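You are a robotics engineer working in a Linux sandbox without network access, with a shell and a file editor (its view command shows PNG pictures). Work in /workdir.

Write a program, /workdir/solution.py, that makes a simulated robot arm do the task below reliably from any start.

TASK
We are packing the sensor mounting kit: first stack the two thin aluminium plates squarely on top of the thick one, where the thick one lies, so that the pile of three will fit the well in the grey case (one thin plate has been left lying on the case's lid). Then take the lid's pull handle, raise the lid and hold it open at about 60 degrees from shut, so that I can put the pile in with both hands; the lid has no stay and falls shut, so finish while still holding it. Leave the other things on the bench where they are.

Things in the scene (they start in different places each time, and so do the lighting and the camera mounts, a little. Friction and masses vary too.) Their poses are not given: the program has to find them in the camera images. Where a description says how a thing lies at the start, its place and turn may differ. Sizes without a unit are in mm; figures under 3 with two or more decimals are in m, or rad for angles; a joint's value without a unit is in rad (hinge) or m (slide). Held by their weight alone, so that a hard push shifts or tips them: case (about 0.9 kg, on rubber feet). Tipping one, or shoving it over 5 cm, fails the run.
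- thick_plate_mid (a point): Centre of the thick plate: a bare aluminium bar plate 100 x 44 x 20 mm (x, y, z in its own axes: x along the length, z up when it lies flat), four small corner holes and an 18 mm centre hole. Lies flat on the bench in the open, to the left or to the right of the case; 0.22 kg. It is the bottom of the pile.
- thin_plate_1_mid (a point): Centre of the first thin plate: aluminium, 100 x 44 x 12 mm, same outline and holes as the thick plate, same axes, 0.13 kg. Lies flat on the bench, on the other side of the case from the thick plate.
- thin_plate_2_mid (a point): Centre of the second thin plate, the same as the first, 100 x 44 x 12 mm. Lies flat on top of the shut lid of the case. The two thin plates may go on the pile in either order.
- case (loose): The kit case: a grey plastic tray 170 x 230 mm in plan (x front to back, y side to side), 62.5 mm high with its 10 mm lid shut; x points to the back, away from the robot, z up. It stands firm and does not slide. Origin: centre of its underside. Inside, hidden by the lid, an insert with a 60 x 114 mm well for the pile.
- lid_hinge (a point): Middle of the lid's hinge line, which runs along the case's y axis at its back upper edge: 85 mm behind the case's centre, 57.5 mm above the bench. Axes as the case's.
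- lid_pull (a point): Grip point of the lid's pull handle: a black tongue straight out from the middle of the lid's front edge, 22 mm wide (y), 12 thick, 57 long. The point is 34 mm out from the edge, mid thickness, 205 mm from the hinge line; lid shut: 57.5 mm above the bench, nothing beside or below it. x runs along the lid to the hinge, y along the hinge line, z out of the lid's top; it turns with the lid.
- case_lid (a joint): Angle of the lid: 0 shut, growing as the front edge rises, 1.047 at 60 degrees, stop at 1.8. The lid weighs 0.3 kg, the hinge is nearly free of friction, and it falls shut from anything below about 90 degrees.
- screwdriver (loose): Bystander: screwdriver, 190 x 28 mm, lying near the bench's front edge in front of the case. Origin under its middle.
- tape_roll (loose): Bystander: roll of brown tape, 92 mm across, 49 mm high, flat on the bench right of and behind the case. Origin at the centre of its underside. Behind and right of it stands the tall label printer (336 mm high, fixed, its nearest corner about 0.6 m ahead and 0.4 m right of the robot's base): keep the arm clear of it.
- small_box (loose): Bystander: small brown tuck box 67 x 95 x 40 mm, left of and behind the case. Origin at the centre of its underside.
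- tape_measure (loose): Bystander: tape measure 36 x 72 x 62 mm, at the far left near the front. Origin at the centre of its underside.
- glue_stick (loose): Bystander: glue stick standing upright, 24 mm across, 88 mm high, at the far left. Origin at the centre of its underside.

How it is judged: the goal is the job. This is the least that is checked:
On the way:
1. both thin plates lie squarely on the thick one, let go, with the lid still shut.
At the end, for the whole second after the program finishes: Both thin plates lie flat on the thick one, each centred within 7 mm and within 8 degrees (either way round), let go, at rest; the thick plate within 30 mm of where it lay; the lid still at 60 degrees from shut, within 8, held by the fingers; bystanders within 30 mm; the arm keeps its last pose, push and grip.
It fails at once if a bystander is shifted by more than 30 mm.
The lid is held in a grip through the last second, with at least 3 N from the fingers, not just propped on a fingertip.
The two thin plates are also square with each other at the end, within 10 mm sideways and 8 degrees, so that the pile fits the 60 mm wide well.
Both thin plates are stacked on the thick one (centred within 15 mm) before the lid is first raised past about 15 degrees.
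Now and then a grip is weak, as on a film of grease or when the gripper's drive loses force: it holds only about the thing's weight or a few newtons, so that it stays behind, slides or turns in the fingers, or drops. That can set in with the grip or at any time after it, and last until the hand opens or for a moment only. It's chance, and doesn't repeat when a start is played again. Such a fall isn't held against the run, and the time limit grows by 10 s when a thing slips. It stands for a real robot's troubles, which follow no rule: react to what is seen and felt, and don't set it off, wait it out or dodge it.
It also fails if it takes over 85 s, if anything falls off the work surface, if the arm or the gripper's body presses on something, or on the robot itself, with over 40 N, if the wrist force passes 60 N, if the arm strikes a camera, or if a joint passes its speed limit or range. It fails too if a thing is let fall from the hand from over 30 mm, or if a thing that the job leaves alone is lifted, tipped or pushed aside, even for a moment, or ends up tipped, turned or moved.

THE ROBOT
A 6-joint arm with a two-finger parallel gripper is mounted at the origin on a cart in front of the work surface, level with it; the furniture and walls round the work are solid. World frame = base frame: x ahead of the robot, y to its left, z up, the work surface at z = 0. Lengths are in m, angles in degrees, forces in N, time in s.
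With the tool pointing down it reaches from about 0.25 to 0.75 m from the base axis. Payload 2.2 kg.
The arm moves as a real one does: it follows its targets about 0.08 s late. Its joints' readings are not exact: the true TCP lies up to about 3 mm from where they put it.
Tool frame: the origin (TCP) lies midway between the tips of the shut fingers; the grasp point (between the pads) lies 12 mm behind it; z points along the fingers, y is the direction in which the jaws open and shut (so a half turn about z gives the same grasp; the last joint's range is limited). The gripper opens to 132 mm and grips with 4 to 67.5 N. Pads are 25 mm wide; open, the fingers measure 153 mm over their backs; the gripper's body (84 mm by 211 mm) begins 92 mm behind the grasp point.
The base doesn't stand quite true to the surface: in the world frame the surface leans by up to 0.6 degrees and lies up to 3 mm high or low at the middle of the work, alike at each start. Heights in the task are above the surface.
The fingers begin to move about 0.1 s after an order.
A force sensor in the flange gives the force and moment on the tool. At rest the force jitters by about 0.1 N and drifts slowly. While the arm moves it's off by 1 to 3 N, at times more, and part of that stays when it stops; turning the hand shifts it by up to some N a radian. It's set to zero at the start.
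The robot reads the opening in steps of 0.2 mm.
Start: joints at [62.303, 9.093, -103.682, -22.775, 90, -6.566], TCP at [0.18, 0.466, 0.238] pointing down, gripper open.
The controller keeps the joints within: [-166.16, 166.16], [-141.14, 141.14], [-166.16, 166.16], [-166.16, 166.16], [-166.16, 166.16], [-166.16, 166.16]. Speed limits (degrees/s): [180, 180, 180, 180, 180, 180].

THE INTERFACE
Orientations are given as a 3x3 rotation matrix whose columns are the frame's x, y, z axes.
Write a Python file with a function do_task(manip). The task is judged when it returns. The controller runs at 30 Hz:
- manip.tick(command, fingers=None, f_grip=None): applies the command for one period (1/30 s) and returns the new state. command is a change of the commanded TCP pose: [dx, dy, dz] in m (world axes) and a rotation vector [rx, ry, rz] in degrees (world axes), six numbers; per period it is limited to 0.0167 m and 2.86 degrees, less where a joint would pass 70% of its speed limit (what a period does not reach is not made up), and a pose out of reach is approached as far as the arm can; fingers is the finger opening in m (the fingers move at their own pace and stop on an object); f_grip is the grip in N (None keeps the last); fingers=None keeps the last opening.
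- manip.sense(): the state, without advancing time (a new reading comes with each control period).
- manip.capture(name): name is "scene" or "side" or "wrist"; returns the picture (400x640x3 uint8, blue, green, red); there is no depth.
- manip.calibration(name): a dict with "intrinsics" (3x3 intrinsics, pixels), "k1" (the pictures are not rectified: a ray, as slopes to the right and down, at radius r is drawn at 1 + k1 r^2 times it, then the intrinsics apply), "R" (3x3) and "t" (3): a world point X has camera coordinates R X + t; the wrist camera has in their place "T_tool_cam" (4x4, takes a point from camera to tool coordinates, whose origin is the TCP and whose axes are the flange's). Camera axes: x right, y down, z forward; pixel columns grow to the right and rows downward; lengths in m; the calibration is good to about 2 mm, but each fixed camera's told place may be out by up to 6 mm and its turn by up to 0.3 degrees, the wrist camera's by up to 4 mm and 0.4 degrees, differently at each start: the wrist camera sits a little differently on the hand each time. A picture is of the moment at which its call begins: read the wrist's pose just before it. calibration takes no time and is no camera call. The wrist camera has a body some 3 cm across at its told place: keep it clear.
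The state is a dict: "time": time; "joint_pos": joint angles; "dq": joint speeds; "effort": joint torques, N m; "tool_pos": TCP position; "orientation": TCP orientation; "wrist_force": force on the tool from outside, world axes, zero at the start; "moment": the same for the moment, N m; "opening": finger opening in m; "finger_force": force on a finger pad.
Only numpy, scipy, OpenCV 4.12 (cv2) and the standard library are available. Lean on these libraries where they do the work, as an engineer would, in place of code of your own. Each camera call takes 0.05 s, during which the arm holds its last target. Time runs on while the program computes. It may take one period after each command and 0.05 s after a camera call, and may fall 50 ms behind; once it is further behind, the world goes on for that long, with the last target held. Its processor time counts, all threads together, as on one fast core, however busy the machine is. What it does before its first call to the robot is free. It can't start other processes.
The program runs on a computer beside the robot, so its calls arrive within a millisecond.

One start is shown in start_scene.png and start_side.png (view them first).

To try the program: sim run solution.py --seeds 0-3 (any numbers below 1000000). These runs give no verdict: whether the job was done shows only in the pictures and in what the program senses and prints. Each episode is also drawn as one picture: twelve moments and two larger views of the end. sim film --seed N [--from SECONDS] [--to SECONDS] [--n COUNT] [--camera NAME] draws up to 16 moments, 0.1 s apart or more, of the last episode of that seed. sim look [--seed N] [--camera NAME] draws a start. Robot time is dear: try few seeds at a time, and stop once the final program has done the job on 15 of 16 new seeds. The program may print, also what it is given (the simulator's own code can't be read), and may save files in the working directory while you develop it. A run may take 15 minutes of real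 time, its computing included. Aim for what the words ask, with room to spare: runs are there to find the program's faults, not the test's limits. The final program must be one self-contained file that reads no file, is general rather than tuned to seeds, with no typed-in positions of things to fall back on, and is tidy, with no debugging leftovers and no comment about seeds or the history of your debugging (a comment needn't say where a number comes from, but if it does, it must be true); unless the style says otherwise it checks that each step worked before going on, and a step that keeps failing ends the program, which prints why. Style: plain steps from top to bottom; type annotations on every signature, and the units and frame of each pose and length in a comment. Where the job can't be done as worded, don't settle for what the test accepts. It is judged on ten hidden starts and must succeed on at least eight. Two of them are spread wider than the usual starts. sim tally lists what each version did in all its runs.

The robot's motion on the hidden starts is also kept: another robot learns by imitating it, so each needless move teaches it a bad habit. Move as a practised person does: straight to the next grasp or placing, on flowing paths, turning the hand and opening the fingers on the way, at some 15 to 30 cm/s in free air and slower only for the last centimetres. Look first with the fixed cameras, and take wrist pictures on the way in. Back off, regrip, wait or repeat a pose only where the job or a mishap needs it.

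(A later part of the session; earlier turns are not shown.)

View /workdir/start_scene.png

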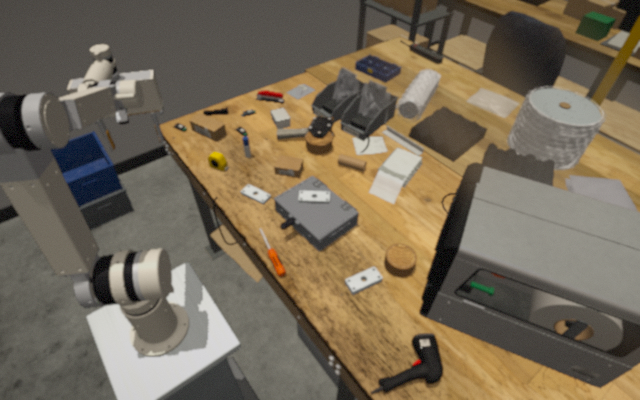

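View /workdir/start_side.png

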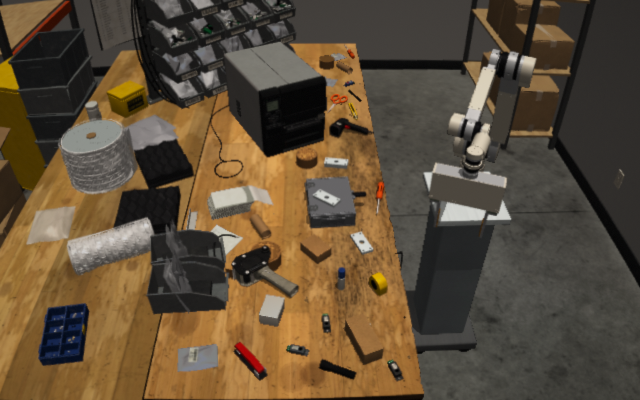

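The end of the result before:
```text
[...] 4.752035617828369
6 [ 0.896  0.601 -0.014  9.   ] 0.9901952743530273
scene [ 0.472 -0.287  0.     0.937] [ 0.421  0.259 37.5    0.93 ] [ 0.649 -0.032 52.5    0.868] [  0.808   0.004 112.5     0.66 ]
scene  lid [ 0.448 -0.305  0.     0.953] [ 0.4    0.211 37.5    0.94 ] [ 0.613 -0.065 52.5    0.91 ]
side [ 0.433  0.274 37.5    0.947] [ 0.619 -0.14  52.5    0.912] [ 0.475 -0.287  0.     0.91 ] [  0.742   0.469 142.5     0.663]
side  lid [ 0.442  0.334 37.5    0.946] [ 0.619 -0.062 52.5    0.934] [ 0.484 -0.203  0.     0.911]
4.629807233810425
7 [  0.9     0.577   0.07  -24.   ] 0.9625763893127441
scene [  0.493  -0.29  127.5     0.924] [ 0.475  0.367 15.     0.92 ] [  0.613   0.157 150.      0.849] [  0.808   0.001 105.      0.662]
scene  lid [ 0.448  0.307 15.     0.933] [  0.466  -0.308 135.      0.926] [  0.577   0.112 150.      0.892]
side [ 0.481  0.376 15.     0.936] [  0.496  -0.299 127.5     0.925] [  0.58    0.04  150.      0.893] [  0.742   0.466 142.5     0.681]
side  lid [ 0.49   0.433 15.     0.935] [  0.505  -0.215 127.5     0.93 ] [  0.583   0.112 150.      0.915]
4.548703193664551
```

```bash
cd /workdir; cat > survey.py <<'E'
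import numpy as np, cv2, pickle
from scipy.spatial.transform import Rotation as Ro
DOWN=np.diag([1.,-1,-1])
def rot(p): return Ro.from_euler('ZY',p[3:5],degrees=True).as_matrix()@DOWN
def do_task(m):
    s=m.sense(); log=[]; pics=[]
    O=s['orientation']
    cur=np.array([*s['tool_pos'],np.degrees(np.arctan2(O[1,0],O[0,0])),0.])
    def step(p,**k):
        nonlocal cur
        s=m.tick(np.r_[p[:3]-cur[:3],Ro.from_matrix(rot(p)@rot(cur).T).as_rotvec(degrees=True)],**k); cur=p.copy(); log.append((cur,s)); return s
    def go(p,T,snap=0,**k):
        a=cur.copy(); p=np.array(p,float); n=int(T*30)
        for i in range(1,n+1):
            u=i/n; step(a+(p-a)*(u*u*(3-2*u)),**k)
            if snap and i%snap==0: pic('mv')
    def wait(n,**k):
        for i in range(n): s=step(cur,**k)
        return s
    def pic(tag):
        s=m.sense(); pics.append((tag,s,m.capture('wrist'),m.calibration('wrist')))
    def touch():
        f0=wait(6)['wrist_force'][2]
        while cur[2]>-0.012:
            s=step(cur-[0,0,0.0003,0,0])
            if s['wrist_force'][2]-f0>4: break
        print('touch',s['tool_pos'],cur,s['wrist_force']); 
    go([0.397,0.263,0.14,45,0],1.6,snap=8,fingers=0.07); wait(6); pic('L14')
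    go([0.397,0.263,0.06,45,0],0.7,snap=7); wait(6); pic('L6')
    go([0.397,0.263,0.011,45,0],0.6); touch(); pic('L0')
    go(cur+[0,0,0.13,0,0],0.8)
    go([0.602,0.08,0.14,60,0],1.4,snap=10); wait(6); pic('C14')
    go([0.602,0.08,0.073,60,0],0.7); touch(); pic('C0')
    go(cur+[0,0,0.08,0,0],0.6)
    go([0.434,-0.17,0.14,37.5,0],1.6,snap=10); wait(6); pic('R14')
    go([0.434,-0.17,0.011,37.5,0],1.0); touch(); pic('R0')
    go(cur+[0,0,0.003,0,0],0.2); print(wait(25,fingers=0.0,f_grip=25)); pic('Rg')
    go(cur+[0,0,0.13,0,0],0.8); print(wait(6)); pic('Rup')
    go([0.397,0.263,0.12,45,0],2.2,snap=6); wait(6); pic('L12')
    go([0.397,0.263,0.06,45,0],0.7); wait(5);pic('L6h')
    go([0.397,0.263,0.032,45,0],0.5); touch(); wait(20,fingers=0.07); pic('placed')
    go(cur+[0,0,0.12,0,0],0.8); wait(4); pic('pile')
    h=np.array([0.595,0.067])-0.12*np.array([np.cos(np.radians(-18)),np.sin(np.radians(-18))])
    go([h[0]-0.04,h[1]+0.013,0.13,-18,-35],1.8,snap=9); wait(6); pic('H13')
    go([h[0]-0.02,h[1]+0.006,0.09,-18,-35],0.6); wait(6); pic('H9')
    pickle.dump((log,pics),open('d/survey.pkl','wb'))
E
sim run survey.py --seeds 0
python3 -c "
import pickle,cv2,numpy as np
log,pics=pickle.load(open('d/survey.pkl','rb'))
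ims=[cv2.putText(p[2].copy(),f'{i} {p[0]}',(5,20),0,0.7,(0,0,255),2) for i,p in enumerate(pics)]
print(len(ims))
a=[im for im,p in zip(ims,pics) if p[0]!='mv']; a+= [a[0]*0]*(-len(a)%3)
cv2.imwrite('a.png',np.vstack([np.hstack(a[i:i+3]) for i in range(0,len(a),3)]))
"
```

View /workdir/a.png

```text
seed 0: ran (30.17 s, 0.29 s of it while the program computed)
  peaks (forces smoothed over 0.04 s; joint_speed as a share of its limit): {'wrist_N': 17.91, 'joint_speed': 0.4}
  printed:
    touch [ 3.97471431e-01  2.63096515e-01 -3.44927129e-04] [ 3.97e-01  2.63e-01 -1.90e-03  4.50e+01  0.00e+00] [-1.30513694 -1.53112611  6.21350364]
    touch [0.60227125 0.08041784 0.06413024] [ 0.602   0.08    0.0625 60.      0.    ] [-3.09653539 -0.16588303  4.83742073]
    touch [ 0.43410466 -0.16999584  0.00186172] [ 4.34e-01 -1.70e-01  2.00e-04  3.75e+01  0.00e+00] [-5.05917463  2.749959   12.40250751]
    {'time': 16.4333, 'joint_pos': array([ -28.42491803,   35.78291814, -128.87522272,  -74.53822569,
             89.97401416,  -65.87692855]), 'dq': array([ 0.03436735, -0.06526796, -0.01019867,  0.12216479,  0.45244024,
            0.02137374]), 'effort': array([  6.4663502 , -31.49565145,   8.31404096,  -1.76868082,
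             0.55499477,  -0.63685833]), 'tool_pos': array([ 0.43311032, -0.16956437,  0.00349909]), 'orientation': array([[ 7.93861351e-01,  6.08095326e-01, -2.05648185e-03],
           [ 6.08097479e-01, -7.93862141e-01,  5.97379931e-04],
           [-1.26929914e-03, -1.72477826e-03, -9.99997707e-01]]), 'wrist_force': array([ 1.91352994, -1.28755587, -1.47750023]), 'moment': array([-0.03480293, -0.08770913, -0.01680963]), 'finger_force': 24.859861135482788, 'opening': 0.04389}
    {'time': 17.4833, 'joint_pos': array([ -28.3370781 ,   14.11711836, -121.88145826,  -46.04758729,
             89.9834809 ,  -65.87655391]), 'dq': array([ 0.00338395, -0.08411985,  0.01927169,  0.08680285, -0.05367223,
           -0.0481509 ]), 'effort': array([  4.62909804, -16.98971198,  14.74339272,  -1.7972249 ,
             0.72860108,  -0.61716158]), 'tool_pos': array([ 0.43383336, -0.16910111,  0.13466915]), 'orientation': array([[ 7.92933774e-01,  6.09307517e-01,  6.16045633e-04],
           [ 6.09307822e-01, -7.92933505e-01, -6.59785357e-04],
           [ 8.64710452e-05,  8.98527516e-04, -9.99999593e-01]]), 'wrist_force': array([ 2.04137072, -1.36156461, -2.22374934]), 'moment': array([-0.0601913 , -0.07476335, -0.01810331]), 'finger_force': 24.86020714044571, 'opening': 0.04389}
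    touch [0.39713249 0.26368421 0.01980263] [3.97e-01 2.63e-01 1.82e-02 4.50e+01 0.00e+00] [-0.48162054 -1.61036909  3.84987525]
seed 0 drawn, picture: /workdir/pics/film_9_0.png
1 run
49
```

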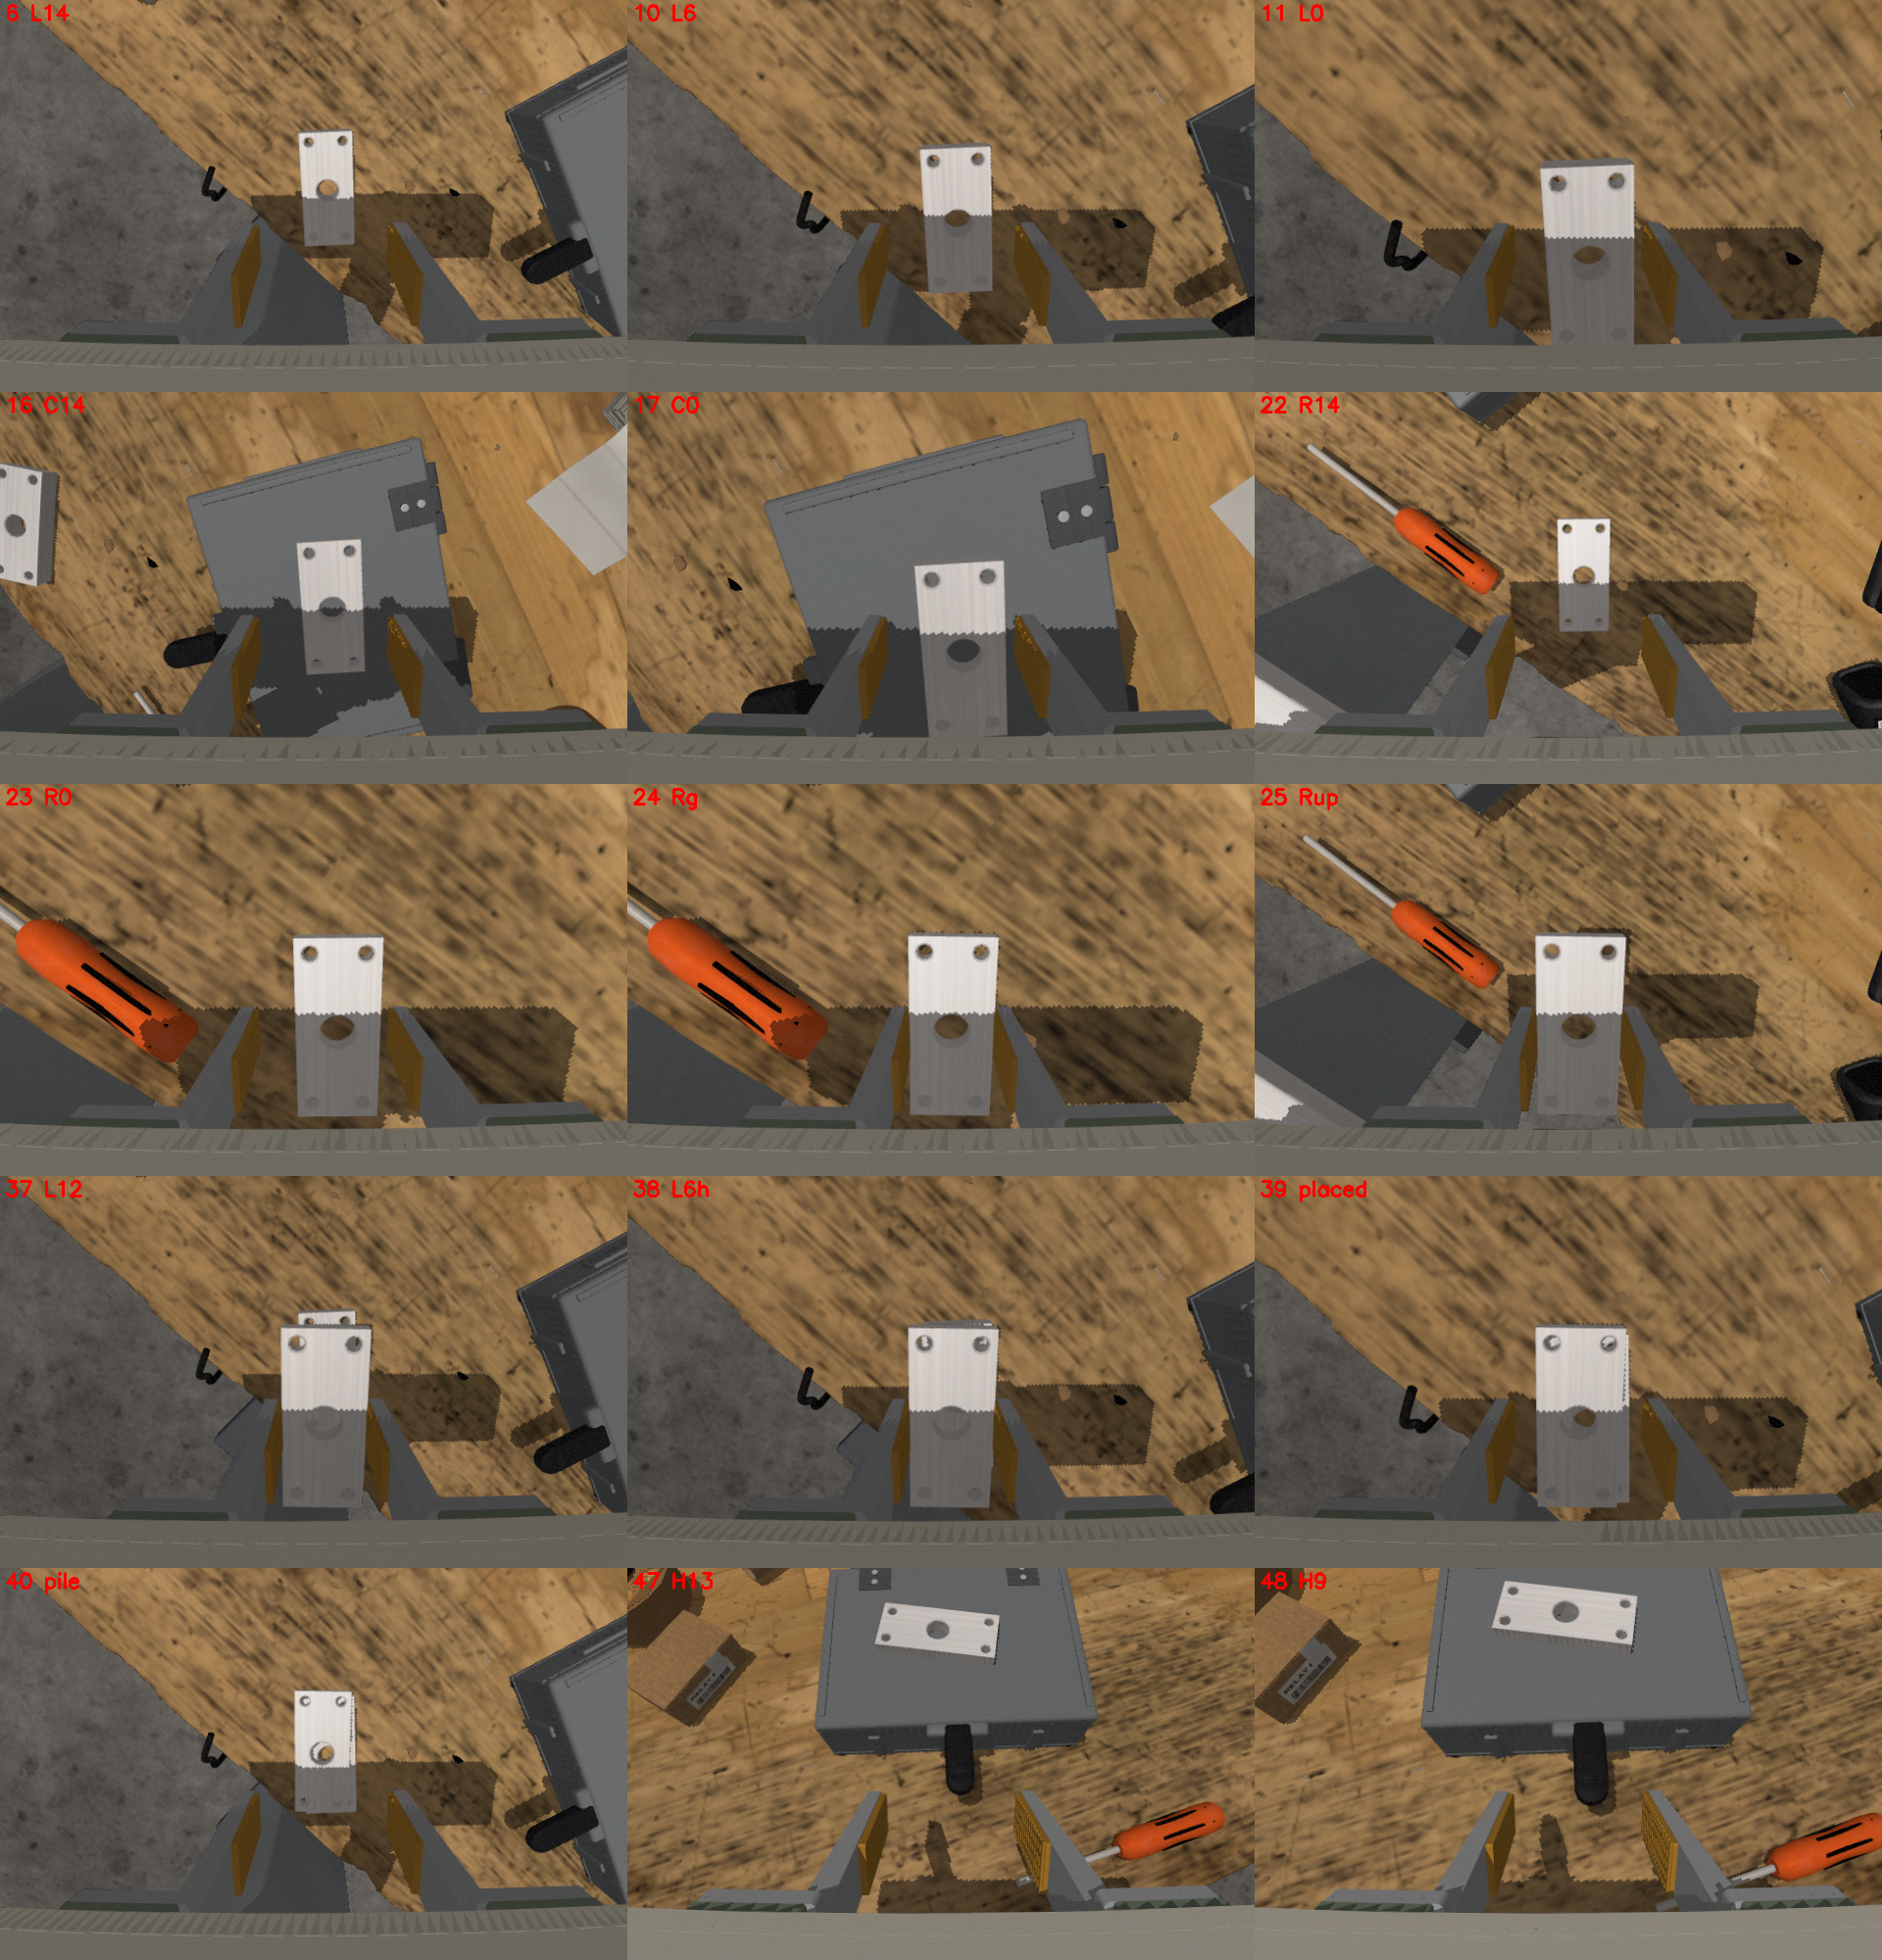

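```bash
cd /workdir; python3 -c "
import pickle,cv2,numpy as np
from scipy.optimize import least_squares
np.set_printoptions(precision=4,suppress=True,linewidth=200)
log,pics=pickle.load(open('d/survey.pkl','rb'))
ims=[cv2.putText(p[2].copy(),f'{i} {p[0]}',(5,20),0,0.7,(0,0,255),2) for i,p in enumerate(pics)]
a=[ims[i] for i in (2,3,4,32,33,34,43,44,45)]
cv2.imwrite('a.png',np.vstack([np.hstack(a[i:i+3]) for i in range(0,len(a),3)]))
cv2.imwrite('b.png',np.hstack([cv2.resize(pics[i][2][130:370,220:440],None,fx=4,fy=4,interpolation=cv2.INTER_CUBIC) for i in (25,39)]))
for c,s in log[:60:3]: print(round(s['time'],3),c,s['tool_pos']-c[:3],s['wrist_force'],s['opening'])
print([round(s['time'],3) for c,s in log[:30]])
for c,s in log:
  if 15.5<s['time']<17.5: print(round(s['time'],3),c[2],s['tool_pos'][2],s['wrist_force'],s['opening'],s['finger_force'])
print(pics[0][3]['T_tool_cam'],pics[40][3]['T_tool_cam'])
# kinematics
from scipy.spatial.transform import Rotation as Ro
Q=np.radians([s['joint_pos'] for c,s in log]); P=np.array([s['tool_pos'] for c,s in log]); Z=np.array([s['orientation'][:,2] for c,s in log])
q1,q2,q3,q4=Q.T[:4]
r=P[:,0]*np.cos(q1)+P[:,1]*np.sin(q1); l=-P[:,0]*np.sin(q1)+P[:,1]*np.cos(q1)
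zr=Z[:,0]*np.cos(q1)+Z[:,1]*np.sin(q1); zl=-Z[:,0]*np.sin(q1)+Z[:,1]*np.cos(q1)
a=q2-q3;b=a+q4;o=np.ones_like(a);z=0*o
A=np.vstack([np.c_[np.sin(q2),np.sin(a),np.sin(b),zr,z,z],np.c_[np.cos(q2),np.cos(a),np.cos(b),Z[:,2],o,z],np.c_[z,z,z,zl,z,o]]);y=np.r_[r,P[:,2],l]
x=np.linalg.lstsq(A,y)[0];print(x,abs(A@x-y).max())
"
```

View /workdir/a.png

View /workdir/b.png

View /workdir/pics/film_9_0.png

```text
0.033 [ 0.1803  0.4657  0.2375 68.8395  0.    ] [-0.0003  0.0003  0.0001] [ 0.2682  0.0895 -0.0636] 0.13233
0.133 [ 0.1843  0.462   0.2357 68.4005  0.    ] [-0.004   0.0039  0.0019] [-1.1102  0.1048  0.1902] 0.129195
0.233 [ 0.1925  0.4543  0.232  67.4952  0.    ] [-0.0071  0.0091  0.0046] [-1.4414  1.0844  0.232 ] 0.10626
0.383 [ 0.2044  0.4432  0.2267 66.1937  0.    ] [-0.008   0.0078  0.0034] [-1.9193  0.8901  0.4332] 0.07326
0.483 [ 0.2192  0.4294  0.22   64.5658  0.    ] [-0.0113  0.0122  0.0063] [-0.031   0.5312  0.6213] 0.070455
0.583 [ 0.2363  0.4133  0.2123 62.6816  0.    ] [-0.0132  0.0135  0.0069] [-1.9546  0.5706 -0.7552] 0.07012499999999999
0.733 [ 0.2551  0.3957  0.2038 60.6108  0.    ] [-0.0131  0.0132  0.0069] [-1.8677  0.9992  0.5032] 0.06996
0.833 [ 0.275   0.3771  0.1949 58.4235  0.    ] [-0.015   0.0158  0.0086] [-1.1145 -0.3082  0.1735] 0.06996
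0.983 [ 0.2953  0.3581  0.1858 56.1895  0.    ] [-0.0085  0.0086  0.0077] [ 1.4047 -2.1557 -1.5305] 0.06996
1.083 [ 0.3154  0.3393  0.1767 53.9789  0.    ] [-0.0141  0.0157  0.0123] [-0.052   1.8561  1.2503] 0.06996
1.183 [ 0.3346  0.3213  0.1681 51.8615  0.    ] [-0.014   0.0154  0.012 ] [ 1.4202 -0.7006 -0.0305] 0.06996
1.333 [ 0.3524  0.3047  0.1601 49.9073  0.    ] [-0.0097  0.0103  0.0088] [-0.9956  0.7786 -0.2927] 0.06996
1.433 [ 0.368   0.2901  0.153  48.1862  0.    ] [-0.0108  0.0125  0.0103] [ 1.587  -1.0942  0.0473] 0.06996
1.533 [ 0.3809  0.278   0.1472 46.7682  0.    ] [-0.0088  0.0103  0.009 ] [ 0.9337 -0.1157 -0.6006] 0.06996
1.683 [ 0.3904  0.2691  0.143  45.7231  0.    ] [-0.0055  0.0066  0.0064] [0.6779 0.1144 0.1994] 0.06996
1.783 [ 0.3959  0.264   0.1405 45.1209  0.    ] [-0.0037  0.0042  0.0041] [ 0.7386 -0.506  -0.4054] 0.06996
1.933 [ 0.397  0.263  0.14  45.     0.   ] [-0.0004 -0.0003  0.0004] [ 2.3197 -0.7092 -0.2599] 0.06996
2.033 [ 0.397  0.263  0.14  45.     0.   ] [-0.0003 -0.0003  0.0003] [ 1.8702 -0.1744 -0.1633] 0.06996
2.183 [ 0.397   0.263   0.1395 45.      0.    ] [-0.0003 -0.0003  0.0009] [ 1.6073 -0.1088 -0.0776] 0.06996
2.283 [ 0.397   0.263   0.1324 45.      0.    ] [0.0013 0.0005 0.0077] [ 1.5583 -0.1836  0.9421] 0.06996
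[0.033, 0.067, 0.1, 0.133, 0.167, 0.2, 0.233, 0.267, 0.35, 0.383, 0.417, 0.45, 0.483, 0.517, 0.55, 0.583, 0.667, 0.7, 0.733, 0.767, 0.8, 0.833, 0.867, 0.9, 0.983, 1.017, 1.05, 1.083, 1.117, 1.15]
15.533 0.002422222222222235 0.0017844662373409717 [-6.0834  3.9633 14.8095] 0.06996 7.395359993279271
15.567 0.002977777777777791 0.0017950843933221012 [-5.9555  4.0465 14.8145] 0.06996 7.391828108884511
15.6 0.0032000000000000127 0.0017982405009007614 [-4.8386  2.82   12.9582] 0.06996 6.399154773850171
15.633 0.0032000000000000127 0.001855164055997371 [1.0096 0.184  6.1239] 0.06996 3.0551694404471164
15.667 0.0032000000000000127 0.001892851330275766 [ 3.3522 -1.0852  3.3856] 0.06996 1.7231904100412976
15.7 0.0032000000000000127 0.0018710181099102323 [ 3.127  -0.8863  4.1472] 0.06996 1.9961811579355526
15.733 0.0032000000000000127 0.0018706272875126384 [ 3.7941 -3.075   2.6039] 0.066825 1.1474033698368657
15.767 0.0032000000000000127 0.0018440587738322092 [ 4.7001 -4.1185  3.9482] 0.06039 1.9375866796630703
15.8 0.0032000000000000127 0.0018350267932732752 [ 3.4506 -3.6732  2.8046] 0.05247 1.3845237281050515
15.833 0.0032000000000000127 0.001821993772806195 [ 1.1411 -1.6869  6.3073] 0.044055 11.35924024041742
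15.867 0.0032000000000000127 0.0018580431418027642 [ 4.0356 -1.7357  0.8393] 0.04389 25.09615881834179
15.9 0.0032000000000000127 0.0018997067254763172 [ 3.6391 -1.6785  0.0162] 0.04389 24.988702037876465
15.933 0.0032000000000000127 0.0019419123279018728 [ 3.2183 -1.1456 -0.5447] 0.04389 24.9326127901017
15.967 0.0032000000000000127 0.0019805175495888946 [ 2.6485 -0.8954 -1.3531] 0.04389 24.88702009300347
16.0 0.0032000000000000127 0.0020360026348526343 [ 2.2757 -0.8228 -1.5456] 0.04389 24.860557398861634
16.033 0.0032000000000000127 0.0021403846258362946 [ 2.3672 -0.995  -1.5516] 0.04389 24.860100746154785
16.067 0.0032000000000000127 0.0023158019332665345 [ 2.4505 -1.1494 -1.8222] 0.04389 24.859611690044403
16.1 0.0032000000000000127 0.0025230233503833813 [ 2.6171 -0.8048 -1.4461] 0.04389 24.859822690486908
16.133 0.0032000000000000127 0.0027063424809165293 [ 2.1056 -0.9515 -1.6749] 0.04389 24.859798550605774
16.167 0.0032000000000000127 0.0028787111180095665 [ 2.2354 -1.0459 -1.6526] 0.04389 24.859794080257416
16.2 0.0032000000000000127 0.0030223841403647176 [ 2.2783 -1.1784 -1.895 ] 0.04389 24.860209822654724
16.233 0.0032000000000000127 0.003140413520329793 [ 2.2668 -0.8642 -1.7214] 0.04389 24.860173165798187
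16.267 0.0032000000000000127 0.0032382806346044173 [ 2.2155 -1.332  -1.4374] 0.04389 24.860376119613647
16.3 0.0032000000000000127 0.0033176125127764022 [ 2.3417 -1.227  -1.8063] 0.04389 24.86030548810959
16.333 0.0032000000000000127 0.003381380840802155 [ 2.0071 -1.0423 -1.4775] 0.04389 24.860573709011078
16.367 0.0032000000000000127 0.0034358318565059238 [ 2.0667 -1.1548 -1.46  ] 0.04389 24.860599637031555
16.4 0.0032000000000000127 0.0034813453547466715 [ 1.6511 -1.43   -1.6648] 0.04389 24.860249161720276
16.433 0.0032000000000000127 0.0034990938588369304 [ 1.9135 -1.2876 -1.4775] 0.04389 24.859861135482788
16.517 0.0038582754629629757 0.0035561716021966488 [ 2.0595 -0.8248 -1.5591] 0.04389 24.86060857772827
16.55 0.005757870370370384 0.003671875522926825 [ 2.1683 -1.2819 -1.8252] 0.04389 24.860417246818542
16.583 0.008785937500000014 0.004017549463555491 [ 2.2353 -1.0044 -2.6929] 0.04389 24.859954118728638
16.617 0.012829629629629642 0.0050272213523530375 [ 2.1829 -1.2975 -3.2963] 0.04389 24.859602749347687
16.65 0.017776099537037054 0.007067439086750137 [ 1.934  -0.8787 -3.4732] 0.04389 24.860430657863617
16.683 0.023512500000000013 0.010332751627793598 [ 1.1278 -0.7073 -3.3731] 0.04389 24.85973596572876
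16.717 0.029925983796296313 0.014791313997382776 [ 1.9672  0.0594 -3.4149] 0.04389 24.859427511692047
16.75 0.036903703703703716 0.020206999276878745 [ 1.8107 -0.8059 -2.7874] 0.04389 24.860204458236694
16.783 0.04433281250000002 0.0264399603374577 [ 1.8148 -0.9027 -2.6108] 0.04389 24.8595330119133
16.817 0.05210046296296299 0.03333231832919356 [ 2.5956 -0.6839 -1.956 ] 0.04389 24.859743118286133
16.85 0.060093807870370386 0.040724310906359557 [ 2.5368 -1.3653 -1.9238] 0.04389 24.860041737556458
16.883 0.06820000000000001 0.048501707820021625 [ 3.3021 -1.4467 -2.0061] 0.04389 24.85985577106476
16.917 0.07630619212962962 0.05657520511287385 [ 2.315  -1.0627 -2.8601] 0.04389 24.8602893948555
16.95 0.08429953703703706 0.06479634417736749 [ 2.2463 -1.9039 -2.2173] 0.04389 24.86032336950302
16.983 0.09206718750000001 0.07308435742539157 [ 2.8539 -0.9617 -1.4002] 0.04389 24.859980940818787
17.017 0.0994962962962963 0.08129997020273531 [ 1.95   -0.9611 -1.1905] 0.04389 24.860282242298126
17.05 0.10647401620370373 0.08932334517427422 [ 2.8138 -1.8393 -1.033 ] 0.04389 24.860266149044037
17.083 0.11288750000000002 0.09708108434064053 [ 2.3193 -1.8262 -0.0813] 0.04389 24.860269725322723
17.117 0.11862390046296296 0.1044151310714374 [ 2.3208 -0.4286 -0.0716] 0.04389 24.859863817691803
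17.15 0.1235703703703704 0.1112331439194858 [ 1.7277 -0.4384 -0.3378] 0.04389 24.860417246818542
17.183 0.12761406250000001 0.11739729912288055 [ 1.6346 -0.5313 -1.0172] 0.04389 24.85988974571228
17.217 0.13064212962962965 0.12282726727808993 [ 2.3421 -1.3622 -1.2952] 0.04389 24.860281348228455
17.25 0.13254172453703705 0.12738963227779998 [ 1.7685 -1.1753 -0.3956] 0.04389 24.86065685749054
17.283 0.1332 0.13096422263440974 [ 2.1007 -0.7312 -0.3987] 0.04389 24.860227704048157
17.317 0.1332 0.13344022940589723 [ 1.9911 -1.0928 -0.3878] 0.04389 24.86080437898636
17.35 0.1332 0.13475787660864744 [ 2.3702 -1.3213 -0.802 ] 0.04389 24.86055225133896
17.383 0.1332 0.13501091962489012 [ 2.6214 -1.5372 -1.0677] 0.04389 24.860039055347443
17.417 0.1332 0.13475439335527403 [ 1.5862 -1.2395 -2.8949] 0.04389 24.860090911388397
17.45 0.1332 0.13468992178754677 [ 1.8894 -1.4193 -1.8256] 0.04389 24.860107898712158
17.483 0.1332 0.1346691510612809 [ 2.0414 -1.3616 -2.2237] 0.04389 24.86020714044571
[[ 0.0012 -0.9681 -0.2505  0.0799]
 [ 1.      0.0014 -0.0003 -0.0023]
 [ 0.0006 -0.2505  0.9681 -0.1989]
 [ 0.      0.      0.      1.    ]] [[ 0.0012 -0.9681 -0.2505  0.0799]
 [ 1.      0.0014 -0.0003 -0.0023]
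 [ 0.0006 -0.2505  0.9681 -0.1989]
 [ 0.      0.      0.      1.    ]]
[0.3709 0.2933 0.1677 0.2614 0.2472 0.0572] 4.996003610813204e-16
```

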